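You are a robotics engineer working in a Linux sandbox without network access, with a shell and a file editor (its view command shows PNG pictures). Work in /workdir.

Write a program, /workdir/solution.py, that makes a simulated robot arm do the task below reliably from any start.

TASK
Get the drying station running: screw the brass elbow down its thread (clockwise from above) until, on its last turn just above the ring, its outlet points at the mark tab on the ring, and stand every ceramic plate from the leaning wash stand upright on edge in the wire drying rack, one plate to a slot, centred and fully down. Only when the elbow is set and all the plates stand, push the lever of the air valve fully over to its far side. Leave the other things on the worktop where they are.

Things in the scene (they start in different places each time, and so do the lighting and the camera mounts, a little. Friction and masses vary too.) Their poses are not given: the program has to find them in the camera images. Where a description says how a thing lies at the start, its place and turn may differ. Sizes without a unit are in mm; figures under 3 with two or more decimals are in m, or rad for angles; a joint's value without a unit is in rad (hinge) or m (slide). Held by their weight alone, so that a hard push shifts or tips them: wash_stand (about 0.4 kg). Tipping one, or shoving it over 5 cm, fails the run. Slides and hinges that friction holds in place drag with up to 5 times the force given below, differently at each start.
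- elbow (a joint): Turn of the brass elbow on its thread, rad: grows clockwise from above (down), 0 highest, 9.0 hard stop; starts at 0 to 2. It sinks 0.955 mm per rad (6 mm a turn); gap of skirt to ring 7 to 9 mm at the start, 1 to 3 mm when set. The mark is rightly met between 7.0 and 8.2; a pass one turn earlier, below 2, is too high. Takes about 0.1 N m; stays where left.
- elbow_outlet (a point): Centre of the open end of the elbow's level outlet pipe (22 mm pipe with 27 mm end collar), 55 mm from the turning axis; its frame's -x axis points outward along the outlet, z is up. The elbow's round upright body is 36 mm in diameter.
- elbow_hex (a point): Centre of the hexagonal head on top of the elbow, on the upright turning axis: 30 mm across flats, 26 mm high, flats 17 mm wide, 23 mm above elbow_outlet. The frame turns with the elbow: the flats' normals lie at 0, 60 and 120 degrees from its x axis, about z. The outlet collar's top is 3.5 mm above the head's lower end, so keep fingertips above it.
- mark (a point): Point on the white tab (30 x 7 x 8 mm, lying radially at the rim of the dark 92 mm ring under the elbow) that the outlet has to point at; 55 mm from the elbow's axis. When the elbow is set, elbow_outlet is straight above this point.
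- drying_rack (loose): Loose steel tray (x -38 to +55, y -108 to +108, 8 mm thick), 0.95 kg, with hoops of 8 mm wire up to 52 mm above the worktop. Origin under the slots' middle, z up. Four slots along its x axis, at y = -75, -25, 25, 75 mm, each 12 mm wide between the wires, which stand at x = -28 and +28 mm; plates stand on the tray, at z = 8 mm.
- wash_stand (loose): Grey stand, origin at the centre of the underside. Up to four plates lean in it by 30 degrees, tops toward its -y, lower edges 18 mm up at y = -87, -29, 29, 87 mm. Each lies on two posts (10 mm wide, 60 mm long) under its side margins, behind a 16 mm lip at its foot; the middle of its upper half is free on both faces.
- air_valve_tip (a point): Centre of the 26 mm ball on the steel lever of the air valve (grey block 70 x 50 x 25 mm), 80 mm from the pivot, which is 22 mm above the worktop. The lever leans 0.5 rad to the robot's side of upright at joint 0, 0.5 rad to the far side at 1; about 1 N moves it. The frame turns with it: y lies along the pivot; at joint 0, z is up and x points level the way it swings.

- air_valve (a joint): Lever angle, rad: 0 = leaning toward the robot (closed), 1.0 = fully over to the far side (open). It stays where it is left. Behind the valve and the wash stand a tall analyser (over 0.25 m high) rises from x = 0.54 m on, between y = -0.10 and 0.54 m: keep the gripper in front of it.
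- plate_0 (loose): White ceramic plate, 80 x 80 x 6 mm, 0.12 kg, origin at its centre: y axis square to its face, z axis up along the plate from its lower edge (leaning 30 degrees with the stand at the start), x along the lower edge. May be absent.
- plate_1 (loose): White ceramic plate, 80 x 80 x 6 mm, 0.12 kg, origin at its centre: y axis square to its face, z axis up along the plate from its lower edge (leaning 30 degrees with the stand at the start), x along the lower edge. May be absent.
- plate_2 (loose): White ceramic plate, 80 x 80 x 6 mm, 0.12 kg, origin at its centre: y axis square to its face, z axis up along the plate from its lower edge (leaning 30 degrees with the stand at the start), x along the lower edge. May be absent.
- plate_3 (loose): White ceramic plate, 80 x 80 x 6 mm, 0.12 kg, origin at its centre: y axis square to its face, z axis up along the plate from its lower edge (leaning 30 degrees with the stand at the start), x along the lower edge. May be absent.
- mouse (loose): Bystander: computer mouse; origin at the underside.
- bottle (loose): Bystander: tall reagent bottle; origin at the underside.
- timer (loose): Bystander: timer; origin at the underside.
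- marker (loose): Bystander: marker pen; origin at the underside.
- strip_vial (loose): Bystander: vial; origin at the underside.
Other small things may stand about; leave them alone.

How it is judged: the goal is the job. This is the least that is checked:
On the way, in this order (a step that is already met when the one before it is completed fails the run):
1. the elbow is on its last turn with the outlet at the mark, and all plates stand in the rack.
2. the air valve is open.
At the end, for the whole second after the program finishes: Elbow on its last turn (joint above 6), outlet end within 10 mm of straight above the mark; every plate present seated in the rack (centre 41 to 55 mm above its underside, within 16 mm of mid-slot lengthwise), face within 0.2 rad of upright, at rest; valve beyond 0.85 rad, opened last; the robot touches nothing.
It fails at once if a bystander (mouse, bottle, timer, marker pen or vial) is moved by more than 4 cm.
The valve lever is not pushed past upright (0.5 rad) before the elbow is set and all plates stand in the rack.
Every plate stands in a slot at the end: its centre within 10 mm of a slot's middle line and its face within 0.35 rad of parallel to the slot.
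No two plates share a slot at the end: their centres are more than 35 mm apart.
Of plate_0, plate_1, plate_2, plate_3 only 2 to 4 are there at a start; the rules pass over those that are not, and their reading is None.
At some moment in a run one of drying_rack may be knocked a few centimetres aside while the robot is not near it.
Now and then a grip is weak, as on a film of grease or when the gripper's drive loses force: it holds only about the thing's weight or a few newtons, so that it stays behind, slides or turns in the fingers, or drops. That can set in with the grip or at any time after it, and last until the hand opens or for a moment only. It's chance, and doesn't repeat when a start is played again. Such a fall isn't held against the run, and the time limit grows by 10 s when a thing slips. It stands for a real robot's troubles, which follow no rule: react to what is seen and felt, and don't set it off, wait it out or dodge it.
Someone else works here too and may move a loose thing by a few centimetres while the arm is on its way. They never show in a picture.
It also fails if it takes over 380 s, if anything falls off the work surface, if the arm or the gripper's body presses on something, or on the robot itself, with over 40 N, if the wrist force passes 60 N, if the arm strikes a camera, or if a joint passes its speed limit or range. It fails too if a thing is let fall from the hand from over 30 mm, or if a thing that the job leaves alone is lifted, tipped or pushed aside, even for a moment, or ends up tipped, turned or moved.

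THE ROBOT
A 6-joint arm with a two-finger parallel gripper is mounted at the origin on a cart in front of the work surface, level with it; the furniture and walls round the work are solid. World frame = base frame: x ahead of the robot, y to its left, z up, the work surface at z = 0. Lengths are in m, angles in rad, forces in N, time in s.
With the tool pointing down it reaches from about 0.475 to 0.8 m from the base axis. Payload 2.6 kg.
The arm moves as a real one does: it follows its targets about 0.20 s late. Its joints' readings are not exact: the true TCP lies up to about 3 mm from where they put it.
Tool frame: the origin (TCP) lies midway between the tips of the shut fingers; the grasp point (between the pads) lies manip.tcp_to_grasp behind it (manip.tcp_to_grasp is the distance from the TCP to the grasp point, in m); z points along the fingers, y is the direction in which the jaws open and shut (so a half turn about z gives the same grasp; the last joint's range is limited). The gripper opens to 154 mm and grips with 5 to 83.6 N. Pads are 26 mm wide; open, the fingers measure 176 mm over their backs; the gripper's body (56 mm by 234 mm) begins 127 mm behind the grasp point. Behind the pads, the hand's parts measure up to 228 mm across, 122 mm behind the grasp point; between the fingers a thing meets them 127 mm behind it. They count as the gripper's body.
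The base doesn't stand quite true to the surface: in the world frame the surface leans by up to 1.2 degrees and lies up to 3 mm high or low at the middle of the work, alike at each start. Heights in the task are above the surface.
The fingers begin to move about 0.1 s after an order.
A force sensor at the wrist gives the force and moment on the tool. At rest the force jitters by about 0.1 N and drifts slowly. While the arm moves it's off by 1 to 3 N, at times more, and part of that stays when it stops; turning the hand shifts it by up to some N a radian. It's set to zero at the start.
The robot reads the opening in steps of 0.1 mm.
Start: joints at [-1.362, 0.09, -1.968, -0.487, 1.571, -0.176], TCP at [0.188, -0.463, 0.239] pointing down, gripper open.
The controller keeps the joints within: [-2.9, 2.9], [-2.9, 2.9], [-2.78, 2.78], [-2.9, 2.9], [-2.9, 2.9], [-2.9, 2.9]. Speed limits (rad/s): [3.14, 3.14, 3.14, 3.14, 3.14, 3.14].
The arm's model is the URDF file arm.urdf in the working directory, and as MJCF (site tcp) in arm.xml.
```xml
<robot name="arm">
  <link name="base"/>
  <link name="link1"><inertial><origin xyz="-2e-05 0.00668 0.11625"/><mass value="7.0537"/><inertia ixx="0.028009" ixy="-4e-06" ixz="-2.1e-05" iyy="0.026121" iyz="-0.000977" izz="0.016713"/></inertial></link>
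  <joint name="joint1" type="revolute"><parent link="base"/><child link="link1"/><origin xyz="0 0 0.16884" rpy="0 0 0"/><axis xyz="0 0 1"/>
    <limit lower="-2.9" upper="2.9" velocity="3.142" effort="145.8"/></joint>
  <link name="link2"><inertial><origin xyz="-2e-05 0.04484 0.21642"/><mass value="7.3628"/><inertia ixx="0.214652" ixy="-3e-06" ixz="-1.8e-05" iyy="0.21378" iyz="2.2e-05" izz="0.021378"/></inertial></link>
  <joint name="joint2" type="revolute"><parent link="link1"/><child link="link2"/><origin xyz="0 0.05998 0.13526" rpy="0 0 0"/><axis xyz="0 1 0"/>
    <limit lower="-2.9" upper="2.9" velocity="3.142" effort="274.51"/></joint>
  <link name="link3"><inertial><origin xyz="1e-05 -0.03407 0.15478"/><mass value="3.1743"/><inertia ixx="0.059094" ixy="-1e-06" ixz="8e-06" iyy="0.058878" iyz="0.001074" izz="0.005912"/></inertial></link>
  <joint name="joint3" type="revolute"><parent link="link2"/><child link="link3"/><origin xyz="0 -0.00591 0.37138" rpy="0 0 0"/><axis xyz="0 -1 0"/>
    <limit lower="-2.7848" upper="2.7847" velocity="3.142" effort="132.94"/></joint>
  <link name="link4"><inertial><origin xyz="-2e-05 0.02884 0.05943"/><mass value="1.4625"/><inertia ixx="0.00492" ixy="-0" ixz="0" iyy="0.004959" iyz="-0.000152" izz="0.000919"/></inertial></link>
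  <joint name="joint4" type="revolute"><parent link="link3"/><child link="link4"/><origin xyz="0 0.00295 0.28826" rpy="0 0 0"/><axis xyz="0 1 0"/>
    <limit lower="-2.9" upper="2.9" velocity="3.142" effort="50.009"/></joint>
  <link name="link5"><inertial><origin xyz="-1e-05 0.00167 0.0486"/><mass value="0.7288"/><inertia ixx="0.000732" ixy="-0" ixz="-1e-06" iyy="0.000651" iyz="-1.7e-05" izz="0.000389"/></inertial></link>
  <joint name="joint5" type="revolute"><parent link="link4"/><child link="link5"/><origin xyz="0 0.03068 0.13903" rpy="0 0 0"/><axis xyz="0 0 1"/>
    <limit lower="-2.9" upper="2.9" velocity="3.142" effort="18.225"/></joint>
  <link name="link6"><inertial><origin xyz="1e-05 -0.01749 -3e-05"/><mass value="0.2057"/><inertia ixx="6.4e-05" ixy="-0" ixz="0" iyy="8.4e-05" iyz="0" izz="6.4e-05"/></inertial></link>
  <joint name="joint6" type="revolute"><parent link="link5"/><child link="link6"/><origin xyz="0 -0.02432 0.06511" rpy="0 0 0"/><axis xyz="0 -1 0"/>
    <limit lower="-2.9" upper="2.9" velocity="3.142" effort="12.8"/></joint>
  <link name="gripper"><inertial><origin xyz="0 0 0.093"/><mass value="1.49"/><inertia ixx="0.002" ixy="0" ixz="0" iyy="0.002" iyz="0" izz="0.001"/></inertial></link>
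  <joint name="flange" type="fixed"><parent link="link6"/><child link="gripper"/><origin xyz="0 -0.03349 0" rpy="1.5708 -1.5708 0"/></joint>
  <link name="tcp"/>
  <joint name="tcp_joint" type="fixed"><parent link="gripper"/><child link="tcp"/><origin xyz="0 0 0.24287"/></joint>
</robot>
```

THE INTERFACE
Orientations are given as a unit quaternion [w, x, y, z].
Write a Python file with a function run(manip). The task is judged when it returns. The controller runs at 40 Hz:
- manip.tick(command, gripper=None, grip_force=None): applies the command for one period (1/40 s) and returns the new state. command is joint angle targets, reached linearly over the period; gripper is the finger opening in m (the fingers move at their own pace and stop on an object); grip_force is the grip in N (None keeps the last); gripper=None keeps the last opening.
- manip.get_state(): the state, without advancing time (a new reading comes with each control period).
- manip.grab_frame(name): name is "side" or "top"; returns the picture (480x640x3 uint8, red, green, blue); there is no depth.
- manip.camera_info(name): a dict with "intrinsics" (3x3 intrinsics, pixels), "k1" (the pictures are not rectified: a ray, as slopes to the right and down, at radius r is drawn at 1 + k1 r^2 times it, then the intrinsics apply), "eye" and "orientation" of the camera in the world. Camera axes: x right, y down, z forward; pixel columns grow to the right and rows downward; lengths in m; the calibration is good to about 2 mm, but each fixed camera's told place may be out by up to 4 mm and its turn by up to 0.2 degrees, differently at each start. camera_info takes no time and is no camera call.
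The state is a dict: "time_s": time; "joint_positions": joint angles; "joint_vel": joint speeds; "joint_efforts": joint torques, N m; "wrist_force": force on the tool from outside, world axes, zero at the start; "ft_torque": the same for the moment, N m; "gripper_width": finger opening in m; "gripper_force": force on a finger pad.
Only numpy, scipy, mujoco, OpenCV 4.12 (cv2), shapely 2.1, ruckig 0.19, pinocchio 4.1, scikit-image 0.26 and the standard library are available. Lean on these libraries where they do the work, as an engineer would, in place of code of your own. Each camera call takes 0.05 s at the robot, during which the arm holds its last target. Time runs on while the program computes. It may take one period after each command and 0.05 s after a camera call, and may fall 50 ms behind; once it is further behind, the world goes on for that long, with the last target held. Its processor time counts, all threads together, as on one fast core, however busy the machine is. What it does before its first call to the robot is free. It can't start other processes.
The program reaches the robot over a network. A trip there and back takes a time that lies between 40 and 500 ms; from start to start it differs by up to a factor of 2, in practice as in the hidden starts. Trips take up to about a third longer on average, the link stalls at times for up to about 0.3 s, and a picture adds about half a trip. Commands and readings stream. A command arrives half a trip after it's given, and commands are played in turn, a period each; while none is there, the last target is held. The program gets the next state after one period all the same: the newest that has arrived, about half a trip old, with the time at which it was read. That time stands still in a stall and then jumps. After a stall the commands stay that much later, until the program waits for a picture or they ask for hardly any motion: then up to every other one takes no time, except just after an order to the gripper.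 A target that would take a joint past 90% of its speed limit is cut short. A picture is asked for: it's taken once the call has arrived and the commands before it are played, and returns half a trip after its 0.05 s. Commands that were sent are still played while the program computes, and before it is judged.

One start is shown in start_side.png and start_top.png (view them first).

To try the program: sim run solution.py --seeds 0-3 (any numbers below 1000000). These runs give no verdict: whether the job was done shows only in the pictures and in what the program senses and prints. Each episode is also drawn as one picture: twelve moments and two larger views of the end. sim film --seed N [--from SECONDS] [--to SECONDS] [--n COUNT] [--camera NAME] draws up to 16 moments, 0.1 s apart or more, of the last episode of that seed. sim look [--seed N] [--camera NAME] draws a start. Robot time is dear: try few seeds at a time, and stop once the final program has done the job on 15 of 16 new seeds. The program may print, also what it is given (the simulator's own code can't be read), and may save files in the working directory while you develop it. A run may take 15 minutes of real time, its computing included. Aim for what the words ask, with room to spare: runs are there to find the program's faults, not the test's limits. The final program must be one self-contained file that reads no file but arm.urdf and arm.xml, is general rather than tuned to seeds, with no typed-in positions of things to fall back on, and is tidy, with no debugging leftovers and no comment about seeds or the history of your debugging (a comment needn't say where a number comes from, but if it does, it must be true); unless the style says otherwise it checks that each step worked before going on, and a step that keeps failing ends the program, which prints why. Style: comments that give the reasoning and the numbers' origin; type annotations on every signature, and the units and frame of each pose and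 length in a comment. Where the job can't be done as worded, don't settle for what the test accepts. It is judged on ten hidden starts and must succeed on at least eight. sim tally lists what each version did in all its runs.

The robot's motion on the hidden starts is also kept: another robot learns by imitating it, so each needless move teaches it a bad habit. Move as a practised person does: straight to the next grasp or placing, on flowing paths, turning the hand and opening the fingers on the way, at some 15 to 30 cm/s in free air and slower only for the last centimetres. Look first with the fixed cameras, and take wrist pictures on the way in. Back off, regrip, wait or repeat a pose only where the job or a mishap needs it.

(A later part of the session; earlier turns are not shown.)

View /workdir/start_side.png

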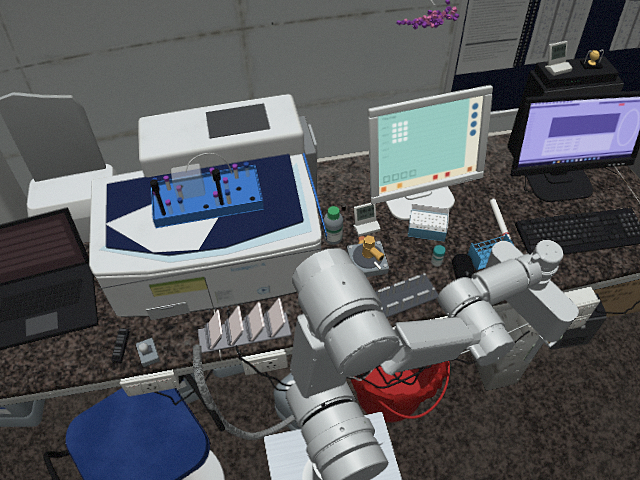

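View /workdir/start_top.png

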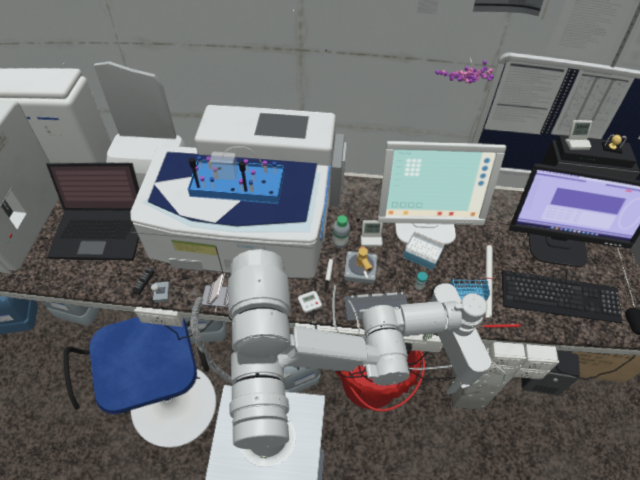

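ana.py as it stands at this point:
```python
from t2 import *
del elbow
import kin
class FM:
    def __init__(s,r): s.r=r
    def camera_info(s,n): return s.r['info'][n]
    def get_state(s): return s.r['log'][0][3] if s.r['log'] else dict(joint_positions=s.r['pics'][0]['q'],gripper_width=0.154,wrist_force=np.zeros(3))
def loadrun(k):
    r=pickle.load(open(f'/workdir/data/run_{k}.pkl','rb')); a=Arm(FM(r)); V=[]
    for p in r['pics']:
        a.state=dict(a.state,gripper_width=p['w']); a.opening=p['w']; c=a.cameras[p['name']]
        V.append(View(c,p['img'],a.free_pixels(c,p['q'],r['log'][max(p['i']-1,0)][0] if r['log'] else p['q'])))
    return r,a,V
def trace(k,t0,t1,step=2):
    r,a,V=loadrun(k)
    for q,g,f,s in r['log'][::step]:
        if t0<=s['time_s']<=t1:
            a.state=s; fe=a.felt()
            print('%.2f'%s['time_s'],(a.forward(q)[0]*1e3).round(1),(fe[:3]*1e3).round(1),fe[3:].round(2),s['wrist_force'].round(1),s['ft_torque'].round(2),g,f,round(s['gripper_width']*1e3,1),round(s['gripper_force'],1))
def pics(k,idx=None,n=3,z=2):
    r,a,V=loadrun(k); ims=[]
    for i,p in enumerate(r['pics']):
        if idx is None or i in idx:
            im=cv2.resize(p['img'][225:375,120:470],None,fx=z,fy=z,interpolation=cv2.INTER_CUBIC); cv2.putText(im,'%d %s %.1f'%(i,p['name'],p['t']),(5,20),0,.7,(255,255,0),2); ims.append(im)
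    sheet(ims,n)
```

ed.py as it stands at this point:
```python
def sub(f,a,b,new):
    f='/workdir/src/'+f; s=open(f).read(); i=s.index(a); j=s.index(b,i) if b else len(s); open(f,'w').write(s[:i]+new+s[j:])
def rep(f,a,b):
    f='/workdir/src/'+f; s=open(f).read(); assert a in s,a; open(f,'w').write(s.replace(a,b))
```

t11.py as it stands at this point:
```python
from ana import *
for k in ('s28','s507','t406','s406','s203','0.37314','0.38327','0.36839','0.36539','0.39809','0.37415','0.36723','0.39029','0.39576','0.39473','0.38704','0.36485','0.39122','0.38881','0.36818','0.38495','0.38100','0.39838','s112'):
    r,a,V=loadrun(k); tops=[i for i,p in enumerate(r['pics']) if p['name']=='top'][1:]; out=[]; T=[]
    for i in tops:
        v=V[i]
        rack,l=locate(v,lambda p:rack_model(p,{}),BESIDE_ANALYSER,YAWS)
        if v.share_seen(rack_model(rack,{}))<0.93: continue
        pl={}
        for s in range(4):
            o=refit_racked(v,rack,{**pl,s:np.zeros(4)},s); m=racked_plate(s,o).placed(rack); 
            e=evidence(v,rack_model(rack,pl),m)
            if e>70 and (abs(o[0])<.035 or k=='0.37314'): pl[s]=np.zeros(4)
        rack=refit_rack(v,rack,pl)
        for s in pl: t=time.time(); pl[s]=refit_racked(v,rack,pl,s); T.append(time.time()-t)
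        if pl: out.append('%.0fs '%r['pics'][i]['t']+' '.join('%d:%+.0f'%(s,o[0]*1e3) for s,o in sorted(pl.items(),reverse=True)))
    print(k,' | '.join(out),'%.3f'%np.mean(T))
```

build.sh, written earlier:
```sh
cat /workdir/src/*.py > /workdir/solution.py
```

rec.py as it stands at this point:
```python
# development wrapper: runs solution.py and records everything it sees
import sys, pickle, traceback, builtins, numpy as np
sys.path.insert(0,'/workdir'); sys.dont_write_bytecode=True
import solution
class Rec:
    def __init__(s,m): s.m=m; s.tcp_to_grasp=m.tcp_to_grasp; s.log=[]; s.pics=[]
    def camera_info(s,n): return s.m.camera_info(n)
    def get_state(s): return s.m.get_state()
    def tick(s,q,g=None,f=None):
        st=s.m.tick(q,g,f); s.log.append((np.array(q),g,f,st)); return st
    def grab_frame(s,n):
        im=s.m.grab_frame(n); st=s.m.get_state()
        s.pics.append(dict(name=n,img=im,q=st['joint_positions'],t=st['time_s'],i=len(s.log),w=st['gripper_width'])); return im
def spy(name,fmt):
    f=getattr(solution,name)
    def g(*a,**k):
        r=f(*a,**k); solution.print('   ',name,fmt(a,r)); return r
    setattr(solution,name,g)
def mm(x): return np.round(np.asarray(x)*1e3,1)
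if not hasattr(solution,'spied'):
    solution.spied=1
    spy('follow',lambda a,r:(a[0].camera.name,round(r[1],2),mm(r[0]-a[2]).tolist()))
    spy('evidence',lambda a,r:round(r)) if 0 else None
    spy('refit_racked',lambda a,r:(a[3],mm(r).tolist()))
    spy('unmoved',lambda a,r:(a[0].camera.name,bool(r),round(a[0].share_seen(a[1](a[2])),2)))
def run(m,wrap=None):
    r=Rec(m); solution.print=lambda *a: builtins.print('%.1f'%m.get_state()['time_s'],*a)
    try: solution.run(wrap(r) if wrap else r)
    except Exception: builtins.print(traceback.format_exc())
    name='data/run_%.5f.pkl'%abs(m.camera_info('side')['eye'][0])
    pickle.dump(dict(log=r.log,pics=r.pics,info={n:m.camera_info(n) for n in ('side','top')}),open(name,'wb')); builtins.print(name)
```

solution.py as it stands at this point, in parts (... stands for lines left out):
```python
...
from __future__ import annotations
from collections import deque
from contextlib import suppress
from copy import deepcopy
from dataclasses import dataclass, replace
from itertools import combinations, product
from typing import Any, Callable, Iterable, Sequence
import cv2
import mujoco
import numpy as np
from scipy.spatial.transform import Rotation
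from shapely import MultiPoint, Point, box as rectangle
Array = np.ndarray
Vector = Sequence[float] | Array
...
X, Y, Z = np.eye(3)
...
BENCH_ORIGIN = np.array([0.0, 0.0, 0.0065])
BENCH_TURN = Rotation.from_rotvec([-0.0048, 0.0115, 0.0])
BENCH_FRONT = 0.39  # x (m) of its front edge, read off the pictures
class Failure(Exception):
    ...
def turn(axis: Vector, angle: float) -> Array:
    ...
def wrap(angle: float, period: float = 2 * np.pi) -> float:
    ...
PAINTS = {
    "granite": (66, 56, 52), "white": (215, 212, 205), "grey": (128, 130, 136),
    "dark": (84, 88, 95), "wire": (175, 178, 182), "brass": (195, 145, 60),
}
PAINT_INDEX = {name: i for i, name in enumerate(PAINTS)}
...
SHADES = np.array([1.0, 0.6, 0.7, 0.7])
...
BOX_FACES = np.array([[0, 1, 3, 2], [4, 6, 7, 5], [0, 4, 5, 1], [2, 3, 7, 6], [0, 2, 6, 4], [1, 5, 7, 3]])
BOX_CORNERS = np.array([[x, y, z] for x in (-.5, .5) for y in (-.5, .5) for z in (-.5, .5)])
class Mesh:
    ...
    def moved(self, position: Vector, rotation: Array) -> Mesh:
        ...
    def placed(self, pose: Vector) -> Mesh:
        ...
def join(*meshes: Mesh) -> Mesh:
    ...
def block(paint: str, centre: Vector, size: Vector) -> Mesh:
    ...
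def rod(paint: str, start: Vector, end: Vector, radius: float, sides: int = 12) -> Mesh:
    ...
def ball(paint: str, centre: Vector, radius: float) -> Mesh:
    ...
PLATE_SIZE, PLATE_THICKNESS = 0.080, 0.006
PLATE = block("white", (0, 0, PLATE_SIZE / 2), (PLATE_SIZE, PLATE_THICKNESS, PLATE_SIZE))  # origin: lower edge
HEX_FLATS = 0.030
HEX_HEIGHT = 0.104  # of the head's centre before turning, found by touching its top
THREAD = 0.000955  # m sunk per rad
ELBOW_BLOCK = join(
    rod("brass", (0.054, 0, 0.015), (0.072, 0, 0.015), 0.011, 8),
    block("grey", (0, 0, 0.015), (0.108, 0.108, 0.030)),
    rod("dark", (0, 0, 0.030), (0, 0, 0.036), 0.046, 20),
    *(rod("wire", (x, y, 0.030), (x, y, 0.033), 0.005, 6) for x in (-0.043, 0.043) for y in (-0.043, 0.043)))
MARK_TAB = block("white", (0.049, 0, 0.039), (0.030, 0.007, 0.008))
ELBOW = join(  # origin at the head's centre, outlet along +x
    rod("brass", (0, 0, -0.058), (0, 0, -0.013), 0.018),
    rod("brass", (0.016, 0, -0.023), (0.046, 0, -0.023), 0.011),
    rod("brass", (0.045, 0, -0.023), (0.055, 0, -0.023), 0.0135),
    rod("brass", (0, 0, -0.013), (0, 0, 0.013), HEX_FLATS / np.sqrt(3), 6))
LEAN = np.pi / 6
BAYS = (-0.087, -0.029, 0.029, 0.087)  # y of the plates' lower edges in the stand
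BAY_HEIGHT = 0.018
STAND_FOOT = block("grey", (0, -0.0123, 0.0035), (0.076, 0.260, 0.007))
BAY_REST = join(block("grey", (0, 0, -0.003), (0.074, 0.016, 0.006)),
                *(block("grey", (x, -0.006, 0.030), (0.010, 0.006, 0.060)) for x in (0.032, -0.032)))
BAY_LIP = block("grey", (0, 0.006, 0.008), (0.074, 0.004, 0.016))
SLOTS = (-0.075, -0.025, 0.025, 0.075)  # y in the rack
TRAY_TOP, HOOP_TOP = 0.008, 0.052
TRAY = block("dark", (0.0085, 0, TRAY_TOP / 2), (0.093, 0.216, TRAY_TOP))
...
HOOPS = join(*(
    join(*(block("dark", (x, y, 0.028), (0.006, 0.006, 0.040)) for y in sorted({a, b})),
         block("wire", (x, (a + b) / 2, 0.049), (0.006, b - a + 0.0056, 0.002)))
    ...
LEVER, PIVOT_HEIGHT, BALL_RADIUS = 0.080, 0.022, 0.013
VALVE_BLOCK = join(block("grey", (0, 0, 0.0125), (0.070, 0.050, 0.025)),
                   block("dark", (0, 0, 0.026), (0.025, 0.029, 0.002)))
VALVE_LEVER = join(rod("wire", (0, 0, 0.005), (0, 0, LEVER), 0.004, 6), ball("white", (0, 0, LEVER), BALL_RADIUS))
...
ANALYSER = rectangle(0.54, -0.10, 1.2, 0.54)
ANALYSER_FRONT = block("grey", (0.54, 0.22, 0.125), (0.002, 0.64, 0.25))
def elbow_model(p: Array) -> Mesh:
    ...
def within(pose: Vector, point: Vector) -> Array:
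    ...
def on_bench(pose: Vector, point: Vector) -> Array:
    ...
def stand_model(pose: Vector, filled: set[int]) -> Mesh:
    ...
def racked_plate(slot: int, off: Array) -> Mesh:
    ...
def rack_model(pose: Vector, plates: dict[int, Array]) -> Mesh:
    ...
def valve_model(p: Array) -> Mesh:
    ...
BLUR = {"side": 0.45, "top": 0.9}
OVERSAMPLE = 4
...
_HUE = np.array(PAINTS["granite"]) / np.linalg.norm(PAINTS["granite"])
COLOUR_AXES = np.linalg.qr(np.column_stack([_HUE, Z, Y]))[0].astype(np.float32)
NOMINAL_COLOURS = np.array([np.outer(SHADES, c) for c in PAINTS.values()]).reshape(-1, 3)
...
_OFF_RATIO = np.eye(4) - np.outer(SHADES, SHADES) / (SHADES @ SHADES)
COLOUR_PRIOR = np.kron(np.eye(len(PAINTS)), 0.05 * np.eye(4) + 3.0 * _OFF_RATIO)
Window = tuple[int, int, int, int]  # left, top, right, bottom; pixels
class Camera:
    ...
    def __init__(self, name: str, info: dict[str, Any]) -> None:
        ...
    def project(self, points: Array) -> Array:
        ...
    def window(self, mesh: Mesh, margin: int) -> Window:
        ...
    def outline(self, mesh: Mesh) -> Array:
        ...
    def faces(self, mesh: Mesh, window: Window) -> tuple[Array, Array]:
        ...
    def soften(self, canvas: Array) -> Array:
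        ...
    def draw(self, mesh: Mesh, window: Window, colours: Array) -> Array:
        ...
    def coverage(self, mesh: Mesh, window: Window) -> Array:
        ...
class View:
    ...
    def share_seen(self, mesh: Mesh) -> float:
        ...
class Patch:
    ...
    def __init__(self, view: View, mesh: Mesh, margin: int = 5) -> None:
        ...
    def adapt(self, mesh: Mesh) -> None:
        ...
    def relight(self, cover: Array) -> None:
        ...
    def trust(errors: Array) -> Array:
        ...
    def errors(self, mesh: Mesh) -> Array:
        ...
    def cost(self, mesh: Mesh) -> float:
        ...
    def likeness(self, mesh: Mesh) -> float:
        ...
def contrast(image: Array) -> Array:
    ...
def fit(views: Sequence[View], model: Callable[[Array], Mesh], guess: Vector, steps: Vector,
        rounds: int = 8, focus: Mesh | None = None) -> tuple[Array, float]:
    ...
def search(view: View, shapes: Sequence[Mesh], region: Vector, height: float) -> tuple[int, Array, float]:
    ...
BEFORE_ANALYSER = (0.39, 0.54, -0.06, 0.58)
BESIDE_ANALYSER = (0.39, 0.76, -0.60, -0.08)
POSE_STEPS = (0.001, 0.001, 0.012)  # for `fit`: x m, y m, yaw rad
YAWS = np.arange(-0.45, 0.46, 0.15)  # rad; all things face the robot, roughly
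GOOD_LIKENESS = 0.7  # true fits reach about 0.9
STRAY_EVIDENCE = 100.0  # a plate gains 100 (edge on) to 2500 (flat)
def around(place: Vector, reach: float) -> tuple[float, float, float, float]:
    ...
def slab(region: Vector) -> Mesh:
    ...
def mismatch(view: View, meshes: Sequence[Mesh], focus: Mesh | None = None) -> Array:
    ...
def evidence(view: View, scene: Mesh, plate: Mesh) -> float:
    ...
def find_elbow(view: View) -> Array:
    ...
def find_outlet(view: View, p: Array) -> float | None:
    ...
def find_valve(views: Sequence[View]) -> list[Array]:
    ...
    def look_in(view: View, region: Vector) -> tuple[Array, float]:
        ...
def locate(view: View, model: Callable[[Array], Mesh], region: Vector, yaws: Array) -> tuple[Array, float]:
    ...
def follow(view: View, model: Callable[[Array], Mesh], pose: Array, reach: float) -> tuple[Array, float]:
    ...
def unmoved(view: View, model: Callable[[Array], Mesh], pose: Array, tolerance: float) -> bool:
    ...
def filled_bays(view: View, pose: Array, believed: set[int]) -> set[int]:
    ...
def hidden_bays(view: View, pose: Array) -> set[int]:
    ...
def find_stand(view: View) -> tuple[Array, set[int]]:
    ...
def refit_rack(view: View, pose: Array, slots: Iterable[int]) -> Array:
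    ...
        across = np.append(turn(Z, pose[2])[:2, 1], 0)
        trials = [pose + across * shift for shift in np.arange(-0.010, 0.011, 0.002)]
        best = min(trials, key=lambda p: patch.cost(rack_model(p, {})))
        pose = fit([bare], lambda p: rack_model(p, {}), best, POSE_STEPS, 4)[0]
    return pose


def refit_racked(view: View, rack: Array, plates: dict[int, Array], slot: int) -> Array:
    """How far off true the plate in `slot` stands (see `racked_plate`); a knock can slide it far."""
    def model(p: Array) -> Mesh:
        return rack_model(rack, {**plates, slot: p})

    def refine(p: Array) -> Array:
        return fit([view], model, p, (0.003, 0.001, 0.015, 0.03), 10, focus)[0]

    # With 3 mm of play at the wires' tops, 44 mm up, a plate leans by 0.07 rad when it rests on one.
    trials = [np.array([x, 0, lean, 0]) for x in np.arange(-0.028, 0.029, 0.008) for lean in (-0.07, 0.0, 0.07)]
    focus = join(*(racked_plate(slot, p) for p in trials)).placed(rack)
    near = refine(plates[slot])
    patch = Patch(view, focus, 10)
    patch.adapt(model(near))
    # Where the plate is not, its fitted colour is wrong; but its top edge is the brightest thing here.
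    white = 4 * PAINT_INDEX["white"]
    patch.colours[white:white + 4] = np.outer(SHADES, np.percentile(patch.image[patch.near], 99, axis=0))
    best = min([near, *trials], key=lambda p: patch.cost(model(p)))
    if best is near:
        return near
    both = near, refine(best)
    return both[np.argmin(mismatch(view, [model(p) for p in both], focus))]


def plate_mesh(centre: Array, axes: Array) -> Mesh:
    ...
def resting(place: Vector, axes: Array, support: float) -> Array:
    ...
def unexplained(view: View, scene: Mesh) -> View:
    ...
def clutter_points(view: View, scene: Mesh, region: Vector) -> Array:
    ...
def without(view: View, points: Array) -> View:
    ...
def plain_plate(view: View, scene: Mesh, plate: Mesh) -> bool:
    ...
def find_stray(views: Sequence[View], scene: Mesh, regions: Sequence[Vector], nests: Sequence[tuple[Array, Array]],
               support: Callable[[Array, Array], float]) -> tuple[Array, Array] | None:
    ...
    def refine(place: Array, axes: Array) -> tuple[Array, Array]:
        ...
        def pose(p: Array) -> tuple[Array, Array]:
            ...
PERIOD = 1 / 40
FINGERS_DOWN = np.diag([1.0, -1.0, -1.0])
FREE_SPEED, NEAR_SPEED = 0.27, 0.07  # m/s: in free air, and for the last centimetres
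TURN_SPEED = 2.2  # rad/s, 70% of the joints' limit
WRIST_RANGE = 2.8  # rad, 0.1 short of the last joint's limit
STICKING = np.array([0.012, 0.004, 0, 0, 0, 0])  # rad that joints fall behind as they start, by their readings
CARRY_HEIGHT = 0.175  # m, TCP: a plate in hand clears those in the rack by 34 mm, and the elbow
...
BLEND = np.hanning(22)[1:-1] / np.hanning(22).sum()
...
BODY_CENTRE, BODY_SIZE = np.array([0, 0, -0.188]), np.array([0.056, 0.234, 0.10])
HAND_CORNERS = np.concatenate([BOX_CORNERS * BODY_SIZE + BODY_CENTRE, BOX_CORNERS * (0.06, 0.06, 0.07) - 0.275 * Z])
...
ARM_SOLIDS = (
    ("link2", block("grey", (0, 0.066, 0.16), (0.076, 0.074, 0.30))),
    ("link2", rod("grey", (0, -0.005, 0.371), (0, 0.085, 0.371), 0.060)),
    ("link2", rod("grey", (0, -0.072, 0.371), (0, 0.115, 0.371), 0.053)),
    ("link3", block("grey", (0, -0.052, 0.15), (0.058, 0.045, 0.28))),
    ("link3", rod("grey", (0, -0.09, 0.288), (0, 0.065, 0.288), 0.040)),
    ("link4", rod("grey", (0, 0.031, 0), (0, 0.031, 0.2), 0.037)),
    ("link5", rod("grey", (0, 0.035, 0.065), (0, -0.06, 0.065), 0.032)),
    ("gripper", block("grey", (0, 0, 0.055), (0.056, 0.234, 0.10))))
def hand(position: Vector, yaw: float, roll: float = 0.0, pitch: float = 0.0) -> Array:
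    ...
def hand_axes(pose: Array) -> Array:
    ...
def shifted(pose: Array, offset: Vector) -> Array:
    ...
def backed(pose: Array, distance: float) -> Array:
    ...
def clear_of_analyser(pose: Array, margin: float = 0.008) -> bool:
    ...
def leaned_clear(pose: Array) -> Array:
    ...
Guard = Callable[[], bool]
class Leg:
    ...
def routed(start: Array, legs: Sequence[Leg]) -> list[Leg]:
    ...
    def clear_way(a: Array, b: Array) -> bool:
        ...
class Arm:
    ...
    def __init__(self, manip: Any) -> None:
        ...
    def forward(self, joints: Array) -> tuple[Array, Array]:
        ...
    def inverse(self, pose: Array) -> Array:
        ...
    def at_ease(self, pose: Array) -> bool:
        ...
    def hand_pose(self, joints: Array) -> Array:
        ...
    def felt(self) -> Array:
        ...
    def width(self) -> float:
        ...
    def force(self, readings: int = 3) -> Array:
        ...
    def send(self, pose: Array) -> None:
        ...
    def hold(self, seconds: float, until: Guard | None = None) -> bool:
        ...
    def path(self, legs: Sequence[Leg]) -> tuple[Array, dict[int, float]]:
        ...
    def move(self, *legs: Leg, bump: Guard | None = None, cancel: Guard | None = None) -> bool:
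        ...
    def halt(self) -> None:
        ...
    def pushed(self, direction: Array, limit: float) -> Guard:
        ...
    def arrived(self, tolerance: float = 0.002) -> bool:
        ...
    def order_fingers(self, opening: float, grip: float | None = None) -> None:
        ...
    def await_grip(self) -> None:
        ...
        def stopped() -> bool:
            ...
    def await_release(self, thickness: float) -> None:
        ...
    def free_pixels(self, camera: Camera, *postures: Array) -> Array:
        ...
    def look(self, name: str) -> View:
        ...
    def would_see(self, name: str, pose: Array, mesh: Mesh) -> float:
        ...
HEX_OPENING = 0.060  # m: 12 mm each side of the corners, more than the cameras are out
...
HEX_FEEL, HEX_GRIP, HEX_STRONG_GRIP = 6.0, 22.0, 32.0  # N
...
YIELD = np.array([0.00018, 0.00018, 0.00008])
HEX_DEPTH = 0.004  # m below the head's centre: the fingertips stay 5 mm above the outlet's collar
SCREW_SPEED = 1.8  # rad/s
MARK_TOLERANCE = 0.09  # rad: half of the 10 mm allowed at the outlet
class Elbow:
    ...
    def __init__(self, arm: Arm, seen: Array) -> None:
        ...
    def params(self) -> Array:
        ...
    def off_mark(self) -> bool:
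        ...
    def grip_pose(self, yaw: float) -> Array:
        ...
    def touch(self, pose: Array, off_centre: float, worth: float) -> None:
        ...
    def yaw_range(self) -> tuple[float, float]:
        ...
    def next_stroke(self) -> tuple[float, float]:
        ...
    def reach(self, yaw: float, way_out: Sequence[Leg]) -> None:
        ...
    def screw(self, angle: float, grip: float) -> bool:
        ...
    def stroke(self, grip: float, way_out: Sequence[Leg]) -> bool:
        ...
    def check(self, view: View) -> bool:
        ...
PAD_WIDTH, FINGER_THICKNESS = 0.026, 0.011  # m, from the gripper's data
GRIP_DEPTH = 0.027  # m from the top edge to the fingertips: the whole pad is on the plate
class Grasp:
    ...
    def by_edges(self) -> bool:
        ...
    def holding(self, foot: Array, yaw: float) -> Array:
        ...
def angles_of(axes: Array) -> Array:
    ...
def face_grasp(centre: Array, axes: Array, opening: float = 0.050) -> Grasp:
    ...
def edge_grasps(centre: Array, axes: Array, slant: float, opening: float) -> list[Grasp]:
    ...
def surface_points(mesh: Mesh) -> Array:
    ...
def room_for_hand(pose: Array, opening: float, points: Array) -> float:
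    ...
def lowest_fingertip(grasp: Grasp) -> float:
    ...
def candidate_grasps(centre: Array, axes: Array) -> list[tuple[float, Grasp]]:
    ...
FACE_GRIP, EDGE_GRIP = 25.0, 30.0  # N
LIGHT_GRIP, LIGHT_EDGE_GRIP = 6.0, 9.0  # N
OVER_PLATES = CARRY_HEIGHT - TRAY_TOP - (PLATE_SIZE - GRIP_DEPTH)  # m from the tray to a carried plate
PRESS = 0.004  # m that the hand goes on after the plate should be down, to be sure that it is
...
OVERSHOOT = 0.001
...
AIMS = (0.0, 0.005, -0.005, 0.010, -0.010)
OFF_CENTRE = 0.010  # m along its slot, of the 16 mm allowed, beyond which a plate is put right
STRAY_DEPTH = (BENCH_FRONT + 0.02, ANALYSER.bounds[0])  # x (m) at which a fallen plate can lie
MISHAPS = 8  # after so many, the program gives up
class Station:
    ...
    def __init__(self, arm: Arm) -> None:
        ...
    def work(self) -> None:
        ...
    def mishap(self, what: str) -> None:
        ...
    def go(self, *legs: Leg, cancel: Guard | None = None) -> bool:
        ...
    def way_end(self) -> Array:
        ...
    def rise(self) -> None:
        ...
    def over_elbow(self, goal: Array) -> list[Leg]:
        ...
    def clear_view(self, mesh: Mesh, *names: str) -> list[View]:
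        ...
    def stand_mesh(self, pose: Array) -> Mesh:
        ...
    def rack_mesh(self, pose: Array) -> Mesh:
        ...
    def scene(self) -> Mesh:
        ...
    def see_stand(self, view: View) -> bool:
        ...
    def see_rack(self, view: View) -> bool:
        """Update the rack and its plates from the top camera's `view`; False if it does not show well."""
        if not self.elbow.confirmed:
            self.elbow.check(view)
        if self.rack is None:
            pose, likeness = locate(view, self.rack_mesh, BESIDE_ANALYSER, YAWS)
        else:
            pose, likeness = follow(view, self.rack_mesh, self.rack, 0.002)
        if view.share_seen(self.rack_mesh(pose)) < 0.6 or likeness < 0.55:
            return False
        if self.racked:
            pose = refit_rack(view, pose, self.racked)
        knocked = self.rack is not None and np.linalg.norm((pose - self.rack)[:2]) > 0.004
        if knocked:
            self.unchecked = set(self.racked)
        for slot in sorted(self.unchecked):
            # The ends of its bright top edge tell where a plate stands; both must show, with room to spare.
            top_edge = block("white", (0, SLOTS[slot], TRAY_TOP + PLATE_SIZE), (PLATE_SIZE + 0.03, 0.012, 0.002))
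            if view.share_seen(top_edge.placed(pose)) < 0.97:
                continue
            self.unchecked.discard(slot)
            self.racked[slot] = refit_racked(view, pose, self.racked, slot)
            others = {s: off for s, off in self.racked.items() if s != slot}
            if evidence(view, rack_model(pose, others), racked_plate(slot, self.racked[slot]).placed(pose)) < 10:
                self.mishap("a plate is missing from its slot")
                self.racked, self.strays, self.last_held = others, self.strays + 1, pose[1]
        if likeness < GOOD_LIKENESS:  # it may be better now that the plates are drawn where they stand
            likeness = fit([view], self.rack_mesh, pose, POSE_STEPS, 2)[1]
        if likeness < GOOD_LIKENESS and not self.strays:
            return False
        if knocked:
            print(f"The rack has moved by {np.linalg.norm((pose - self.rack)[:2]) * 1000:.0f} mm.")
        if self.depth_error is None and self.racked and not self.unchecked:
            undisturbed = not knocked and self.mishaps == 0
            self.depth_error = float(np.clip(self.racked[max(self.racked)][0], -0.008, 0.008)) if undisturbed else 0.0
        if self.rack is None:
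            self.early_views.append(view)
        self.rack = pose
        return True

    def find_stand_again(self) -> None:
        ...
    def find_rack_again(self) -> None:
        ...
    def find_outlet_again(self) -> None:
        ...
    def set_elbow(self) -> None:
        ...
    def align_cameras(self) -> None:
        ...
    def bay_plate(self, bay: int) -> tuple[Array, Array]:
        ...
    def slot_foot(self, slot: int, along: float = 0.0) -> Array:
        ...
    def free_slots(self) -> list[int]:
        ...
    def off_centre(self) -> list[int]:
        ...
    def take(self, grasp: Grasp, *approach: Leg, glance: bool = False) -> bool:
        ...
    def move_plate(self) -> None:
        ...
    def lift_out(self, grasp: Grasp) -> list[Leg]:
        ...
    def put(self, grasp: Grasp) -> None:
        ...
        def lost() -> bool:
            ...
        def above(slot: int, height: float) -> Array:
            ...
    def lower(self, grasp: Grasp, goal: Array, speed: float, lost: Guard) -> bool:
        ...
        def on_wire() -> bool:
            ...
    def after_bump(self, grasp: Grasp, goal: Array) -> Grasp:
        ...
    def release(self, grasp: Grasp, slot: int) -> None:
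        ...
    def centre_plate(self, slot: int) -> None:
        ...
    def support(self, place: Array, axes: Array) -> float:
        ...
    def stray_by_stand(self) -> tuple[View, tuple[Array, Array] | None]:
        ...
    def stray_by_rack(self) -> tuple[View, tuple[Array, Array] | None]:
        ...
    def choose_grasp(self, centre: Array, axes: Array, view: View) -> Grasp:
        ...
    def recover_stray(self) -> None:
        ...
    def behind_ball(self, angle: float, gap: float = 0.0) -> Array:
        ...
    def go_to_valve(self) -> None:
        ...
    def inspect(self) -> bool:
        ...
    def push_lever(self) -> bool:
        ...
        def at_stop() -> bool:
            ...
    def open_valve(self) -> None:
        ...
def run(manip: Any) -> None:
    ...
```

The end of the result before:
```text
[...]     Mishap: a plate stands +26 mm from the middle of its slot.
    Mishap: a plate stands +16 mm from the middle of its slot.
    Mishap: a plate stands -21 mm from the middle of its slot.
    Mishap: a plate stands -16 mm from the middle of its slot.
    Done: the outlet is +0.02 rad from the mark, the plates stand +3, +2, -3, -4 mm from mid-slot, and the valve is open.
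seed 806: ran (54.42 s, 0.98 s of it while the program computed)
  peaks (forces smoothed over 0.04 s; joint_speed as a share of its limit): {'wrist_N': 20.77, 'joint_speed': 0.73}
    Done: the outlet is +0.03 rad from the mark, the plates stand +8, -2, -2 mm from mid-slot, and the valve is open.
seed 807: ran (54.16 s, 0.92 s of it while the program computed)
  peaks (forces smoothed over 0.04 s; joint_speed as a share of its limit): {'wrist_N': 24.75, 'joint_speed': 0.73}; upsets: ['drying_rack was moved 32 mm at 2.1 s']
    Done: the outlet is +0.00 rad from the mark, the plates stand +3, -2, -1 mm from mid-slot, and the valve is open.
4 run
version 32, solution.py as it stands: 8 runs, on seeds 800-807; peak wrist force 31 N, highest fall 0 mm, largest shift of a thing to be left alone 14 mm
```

```bash
cd /workdir && (cat rec.py; echo "# c") > rec_c.py; sim run rec_c.py --seeds 805 | cut -c1-200 | grep -vE "drawn|unmoved.*True" | tee /tmp/o.txt; sim tally | tail -1;  k=$(grep -o "run_0.[0-9]*" /tmp/o.txt); cp data/$k.pkl data/run_s805.pkl; python - <<'E'
from ana import *
r,a,V=loadrun('s805'); idx=[i for i,p in enumerate(r['pics']) if p['name']=='top']
ims=[]
for i in idx[1:]:
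    v=V[i]; im=(v.image*(0.75+0.25*v.free[...,None])).astype(np.uint8)[250:340,300:425]
    im=cv2.resize(im,None,fx=4.5,fy=4.5,interpolation=cv2.INTER_CUBIC); cv2.putText(im,'%d %.1f'%(i,r['pics'][i]['t']),(5,20),0,.7,(255,255,0),2); ims.append(im)
sheet(ims,3)
E
```

View /tmp/a.png

```text
seed 805: ran (96.55 s, 1.6 s of it while the program computed)
  peaks (forces smoothed over 0.04 s; joint_speed as a share of its limit): {'wrist_N': 24.71, 'joint_speed': 0.7}; upsets: ['drying_rack knocked at 46.5 s']
  printed:
    13.8     follow ('side', 0.93, [-0.0, -0.1, -0.7])
    23.7     follow ('side', 0.94, [0.0, 1.3, 1.7])
    28.0     follow ('top', 0.92, [-0.1, -0.8, 1.9])
    28.1     refit_racked (3, [5.7, 0.7, 20.0, 10.4])
    33.7     follow ('side', 0.94, [0.2, 0.6, -1.4])
    38.5     follow ('top', 0.92, [-0.0, -0.4, -1.5])
    38.6     refit_racked (2, [1.3, -1.2, 5.0, 10.6])
    44.8     follow ('side', 0.94, [0.2, 0.9, -5.2])
    50.1     follow ('top', 0.86, [2.3, 24.1, -0.0])
    50.2     refit_racked (1, [0.1, -1.3, -123.7, 14.7])
    50.3     refit_racked (2, [17.9, 1.4, -79.9, 48.6])
    50.3     refit_racked (3, [28.8, 5.2, -35.3, 38.6])
    50.3 The rack has moved by 15 mm.
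    56.8     follow ('side', 0.94, [-0.0, -0.6, -6.9])
    56.8 Mishap: a plate stands +29 mm from the middle of its slot.
    63.0     follow ('side', 0.94, [0.0, -0.1, -1.1])
    63.0 Mishap: a plate stands +18 mm from the middle of its slot.
    68.6     follow ('side', 0.94, [-0.0, 0.0, 0.4])
    72.4     follow ('top', 0.88, [-0.0, -1.4, 1.1])
    72.5     refit_racked (0, [-1.8, -3.1, -19.1, 0.3])
    72.6     refit_racked (1, [-1.4, -2.1, -139.9, 6.2])
    72.7     refit_racked (2, [-17.6, -2.9, -3.6, 3.8])
    72.7     refit_racked (3, [-22.7, 0.0, 23.6, 5.3])
    72.7 Mishap: a plate stands -23 mm from the middle of its slot.
    80.5     follow ('side', 0.94, [0.0, -0.0, -0.2])
    80.6 Mishap: a plate stands -18 mm from the middle of its slot.
    86.3     follow ('side', 0.94, [-0.0, 0.0, -0.1])
    90.1     follow ('top', 0.92, [0.2, -0.9, -0.7])
    90.2     refit_racked (0, [-2.2, -3.7, -24.4, -1.8])
    90.3     refit_racked (1, [-1.3, -2.6, -141.1, 10.3])
    90.3     refit_racked (2, [3.3, -0.5, 30.0, 5.4])
    90.3     refit_racked (3, [5.2, -4.7, -22.7, 7.9])
    95.0     follow ('top', 0.93, [-0.1, -0.0, -1.3])
    95.0 Done: the outlet is +0.02 rad from the mark, the plates stand +5, +3, -1, -2 mm from mid-slot, and the valve is open.
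    data/run_0.36774.pkl
1 run
version 33, rec_c.py: 1 runs, on seeds 805; peak wrist force 25 N, highest fall 0 mm, largest shift of a thing to be left alone 3 mm
```

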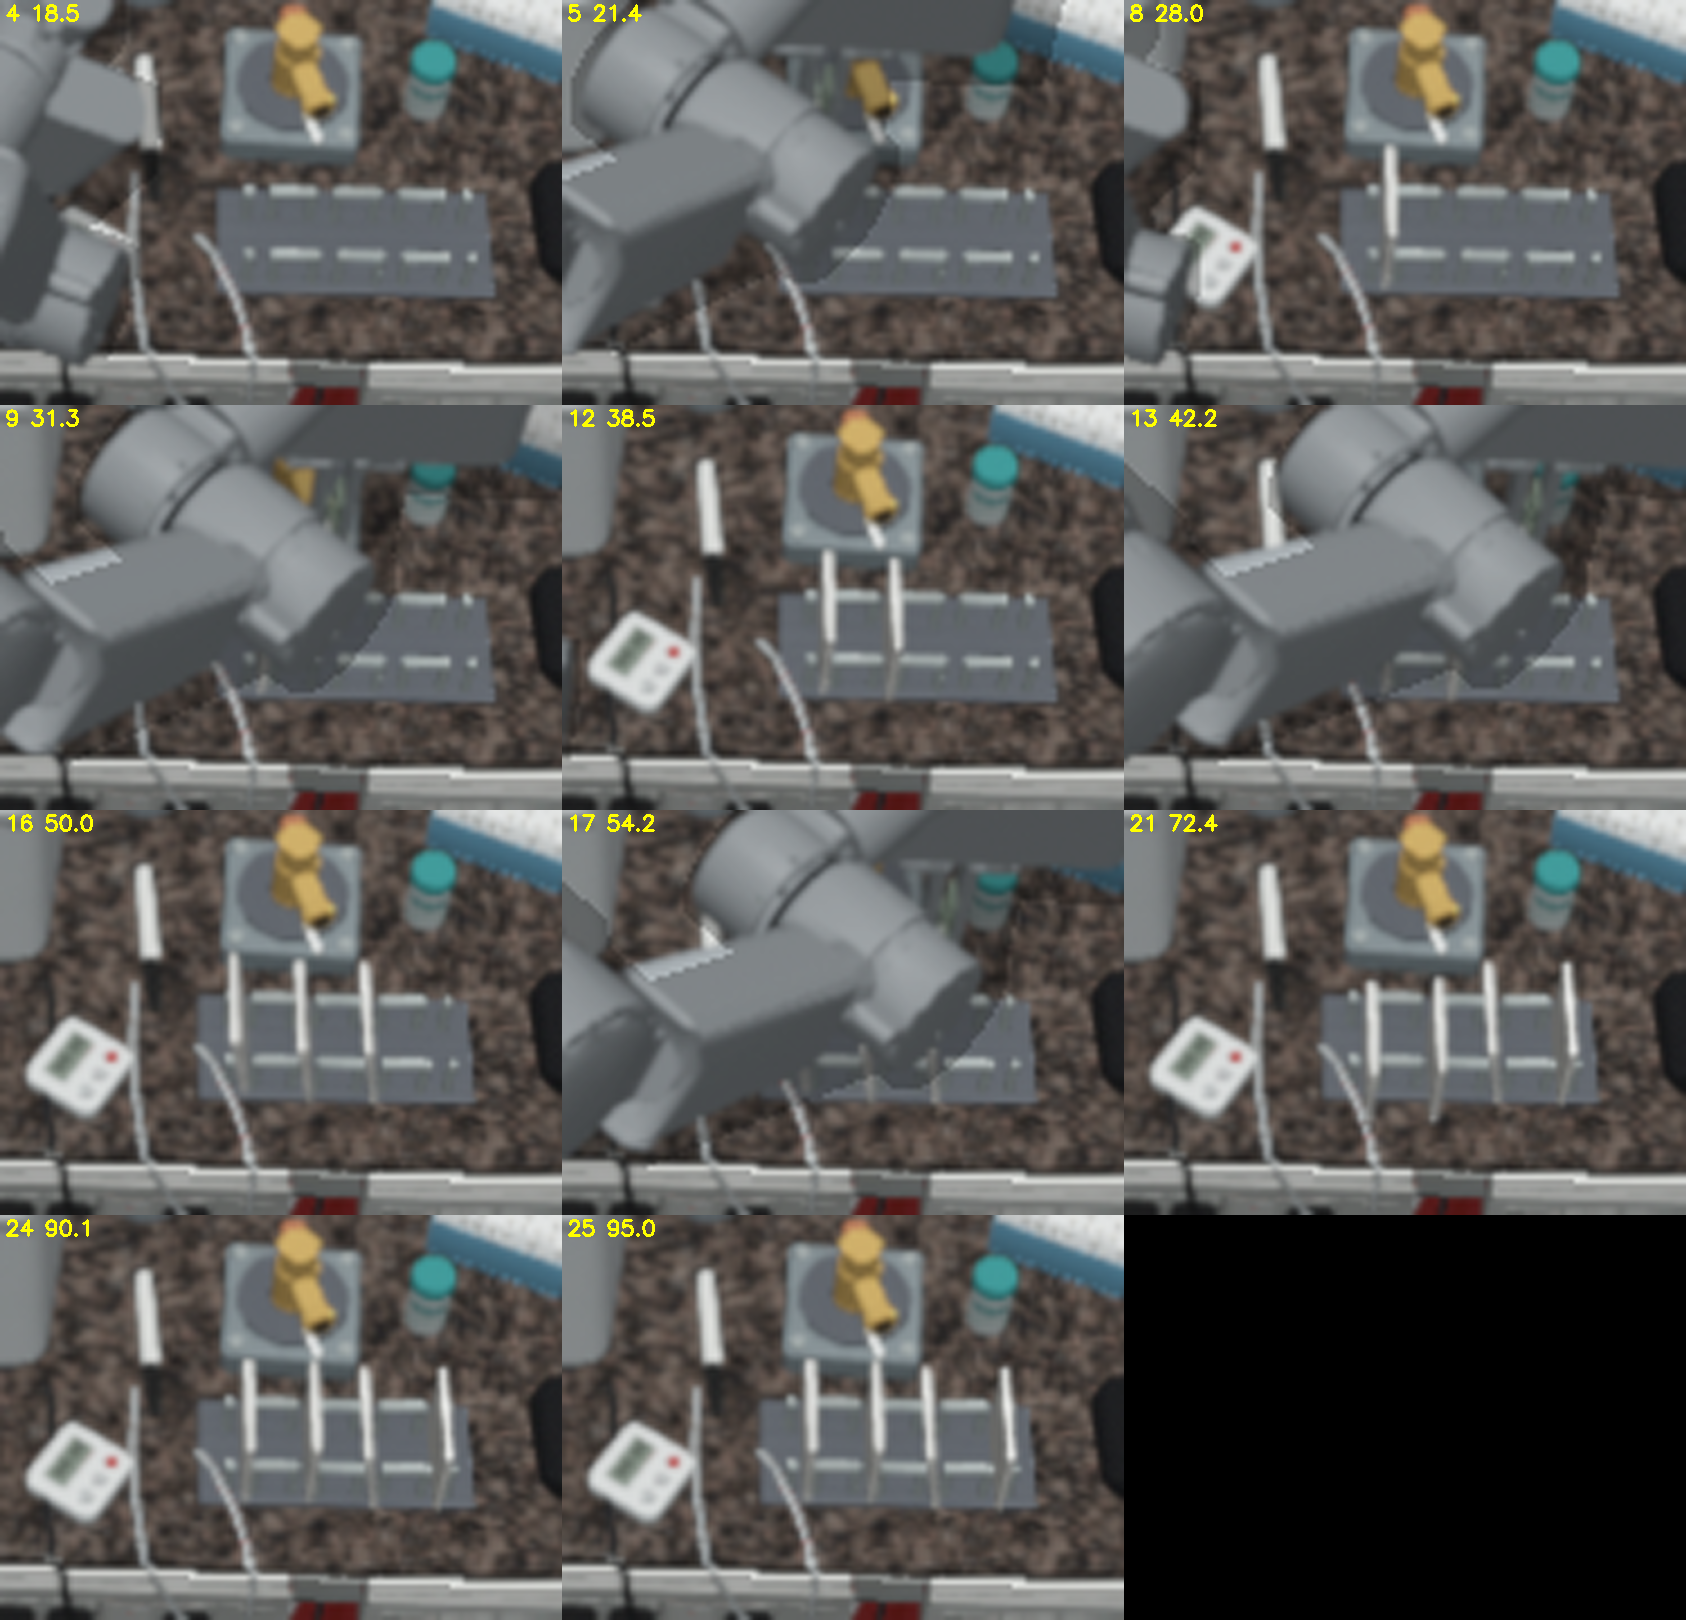

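```bash
cd /workdir && python - <<'E'
from ed import *
rep('e_find.py','''def refit_racked(view: View, rack: Array, plates: dict[int, Array], slot: int) -> Array:
    """How far off true the plate in `slot` stands (see `racked_plate`); a knock can slide it far."""
    def model(p: Array) -> Mesh:
        return rack_model(rack, {**plates, slot: p})
''','''def refit_racked(view: View, backdrop: Mesh, rack: Array, plates: dict[int, Array], slot: int) -> Array:
    """How far off true the plate in `slot` stands (see `racked_plate`); a knock can slide it far.

    What stands behind the rack is drawn too, as `backdrop`, or it would draw the plate's far end to it.
    """
    def model(p: Array) -> Mesh:
        return join(backdrop, rack_model(rack, {**plates, slot: p}))
''')
rep('e_find.py','''    # With 3 mm of play at the wires' tops, 44 mm up, a plate leans by 0.07 rad when it rests on one.
    trials = [np.array([x, 0, lean, 0]) for x in np.arange(-0.028, 0.029, 0.008) for lean in (-0.07, 0.0, 0.07)]
''','''    # With 6 mm of play up to the wires' tops, 44 mm above the tray, a plate can lean by 0.14 rad.
    trials = [np.array([x, 0, lean, 0]) for x in np.arange(-0.028, 0.029, 0.008) for lean in np.linspace(-0.14, 0.14, 5)]
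''')
rep('e_find.py','''    trials = [np.array([x, 0, lean, 0]) for x in np.arange(-0.028, 0.029, 0.008) for lean in np.linspace(-0.14, 0.14, 5)]
''','''    trials = [np.array([x, 0, lean, 0])
              for x in np.arange(-0.028, 0.029, 0.008) for lean in np.linspace(-0.14, 0.14, 5)]
''')
rep('i_job.py','''            self.racked[slot] = refit_racked(view, pose, self.racked, slot)
''','''            self.racked[slot] = refit_racked(view, backdrop, pose, self.racked, slot)
''')
rep('i_job.py','''            if evidence(view, rack_model(pose, others), racked_plate(slot, self.racked[slot]).placed(pose)) < 10:
''','''            plate = racked_plate(slot, self.racked[slot]).placed(pose)
            if evidence(view, join(backdrop, rack_model(pose, others)), plate) < 10:
''')
rep('i_job.py','''        for slot in sorted(self.unchecked):
''','''        backdrop = elbow_model(self.elbow.params())
        for slot in sorted(self.unchecked):
''')
s=open('rec.py').read().replace("(a[3],mm(r)","(a[4],mm(r)"); open('rec.py','w').write(s)
E
sh build.sh; awk 'length>120' solution.py; cat > t11.py <<'E'
from ana import *
for k,order in (('s805',(3,2,1,0)),('s28',(3,2,1,0)),('s507',(3,2,1)),('t406',(3,2,1)),('s203',(3,2)),('0.37314',(3,2,1,0)),('0.38327',(3,2)),('0.36839',(3,2)),('0.36539',(3,2,1)),('0.39809',(3,2,1)),('0.37415',(3,2)),('0.36723',(3,2,1,0)),('0.39029',(3,2,1)),('0.39576',(3,2,1)),('0.39473',(2,1)),('0.38704',(3,2)),('0.36485',(3,2,1,0)),('0.39122',(3,2,1,0)),('0.38881',(3,2,1,0)),('0.36818',(3,2,1)),('0.38495',(3,2,1,0)),('s112',(3,2,1,0)),('0.40522',(3,2,1)),('0.38114',(3,2,1,0))):
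    r,a,V=loadrun(k); tops=[i for i,p in enumerate(r['pics']) if p['name']=='top'][1:]; out=[]; T=[]; E=[]
    e=find_elbow(V[0]); e[3]=e[4]; e[5]-=.006; bd=elbow_model(e)
    for i in tops:
        v=V[i]
        rack,l=locate(v,lambda p:rack_model(p,{}),BESIDE_ANALYSER,YAWS)
        if v.share_seen(rack_model(rack,{}))<0.97: continue
        n=np.argmin(mismatch(v,[join(bd,rack_model(rack,{s:np.array([0,0,le,0]) for s in order[:m]})) for m in range(len(order)+1) for le in (-.12,0,.12)]))//3
        pl={s:np.zeros(4) for s in order[:n]}
        rack=refit_rack(v,rack,pl)
        for s in sorted(pl):
            t=time.time(); pl[s]=refit_racked(v,bd,rack,pl,s); T.append(time.time()-t)
            E.append(evidence(v,join(bd,rack_model(rack,{q:o for q,o in pl.items() if q!=s})),racked_plate(s,pl[s]).placed(rack)))
        if pl: out.append('%.0fs '%r['pics'][i]['t']+' '.join('%d:%+.0f'%(s,o[0]*1e3) for s,o in sorted(pl.items(),reverse=True)))
    print(k,' | '.join(out),'%.3f ev%.0f'%(np.mean(T),min(E)))
E
python t11.py
```

```text
s805 28s 3:+4 | 39s 3:+5 2:-2 | 50s 3:+3 2:-1 1:-2 | 72s 3:-22 2:-18 | 90s 3:+3 2:+1 | 95s 3:+2 2:+2 0.085 ev159
s28 26s 3:+4 | 36s 3:+4 2:-0 | 46s 3:+5 2:-1 1:-2 | 62s 3:-6 2:+1 1:+1 | 67s 3:-4 2:+2 1:+0 0:+4 0.104 ev169
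s507 28s 3:+4 | 38s 3:+4 2:+1 | 42s 3:-32 2:+7 | 51s 3:+1 2:-1 1:+1 | 56s 3:+2 2:-1 1:+1 0.122 ev52
t406 28s 3:+5 | 40s 3:+7 | 56s 3:-22 2:-1 1:-1 | 68s 3:+1 2:-1 1:-1 | 72s 3:+1 2:-1 1:-1 0.114 ev164
s203 30s 3:+4 | 44s 3:-18 2:+4 | 56s 3:+2 2:+4 | 62s 3:+2 2:+4 0.116 ev188
0.37314 45s 3:+9 2:+7 | 48s 3:-33 2:+7 | 55s 3:+8 2:+6 1:+5 | 59s 3:-34 2:+28 | 66s 3:+8 2:+4 1:+5 0:+4 | 72s 3:+7 2:+5 1:+6 0:+3 0.091 ev4
0.38327 28s 3:+2 | 37s 3:-0 2:-2 | 42s 3:-0 2:-1 0.064 ev213
0.36839 27s 3:+1 | 37s 3:+2 2:+0 | 42s 3:+1 2:+0 0.060 ev193
0.36539 26s 3:+3 | 35s 3:+3 2:-2 | 45s 3:+3 2:-2 1:-2 | 50s 3:+2 2:-2 1:-2 0.060 ev212
0.39809 37s 3:+9 2:-1 | 46s 3:+8 2:-1 1:-2 | 51s 3:+8 2:-2 1:-1 0.065 ev177
0.37415 28s 3:+4 | 37s 3:+4 2:-3 | 41s 3:+4 2:-3 0.086 ev218
0.36723 32s 3:+2 | 41s 3:+2 2:+3 | 52s 3:+2 2:+3 1:+1 | 62s 3:+3 2:+4 1:+3 0:+2 | 67s 3:+4 2:+4 1:+3 0:+2 0.088 ev145
0.39029 33s 3:+2 | 43s 3:+2 2:+3 | 53s 3:+2 2:+3 1:+0 | 58s 3:+3 2:+2 1:-0 0.091 ev190
0.39576 33s 3:+4 | 44s 3:+3 2:-1 | 54s 3:+3 2:-1 1:+1 | 58s 3:+3 2:-1 1:+1 0.087 ev157
0.39473 38s 2:+3 | 48s 2:+3 1:+3 | 53s 2:+3 1:+3 0.111 ev167
0.38704 41s 3:+1 | 52s 3:+0 2:-3 | 56s 3:+1 2:-3 0.100 ev184
0.36485 28s 3:+5 | 37s 3:+6 2:-1 | 58s 3:+6 2:-1 1:+2 | 68s 3:+6 2:-0 1:+3 0:-2 | 72s 3:+6 2:-1 1:+3 0:-2 0.110 ev166
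0.39122 29s 3:+4 | 39s 3:+5 2:-1 | 49s 3:+5 2:-1 1:-1 | 59s 3:+5 2:-0 1:-2 0:-3 | 64s 3:+5 2:-1 1:-2 0:-2 0.108 ev165
0.38881 28s 3:-1 | 38s 3:-1 2:+5 | 44s 3:+8 2:+13 | 58s 3:+7 2:+2 1:-1 | 80s 3:+7 2:+2 1:-1 0:-8 | 85s 3:+8 2:+2 1:-2 0:-8 0.088 ev244
0.36818 27s 3:+4 | 37s 3:+4 2:+5 | 47s 3:+3 2:+4 1:-1 0.061 ev193
0.38495 39s 3:-2 | 50s 3:-2 2:-3 | 61s 3:-2 2:-4 1:-0 | 72s 3:-2 2:-3 1:-1 0:-1 | 85s 3:-2 2:-3 1:-0 0:-2 0.083 ev193
s112 66s 3:-1 | 76s 3:-1 2:-0 | 87s 3:-2 2:-1 1:+1 | 97s 3:+2 2:-1 1:+2 0:+2 | 103s 3:+2 2:-1 1:+3 0:+2 0.080 ev235
0.40522 27s 3:+3 | 37s 3:+3 2:-1 | 42s 3:+2 2:-4 | 51s 3:-0 2:-3 1:+2 | 56s 3:-0 2:-2 1:+2 0.063 ev141
0.38114 31s 3:+4 | 42s 3:+4 2:+0 | 53s 3:+5 2:+1 1:+1 | 65s 3:+4 2:+1 1:+3 | 70s 3:+4 2:+1 1:+2 0.085 ev207
```

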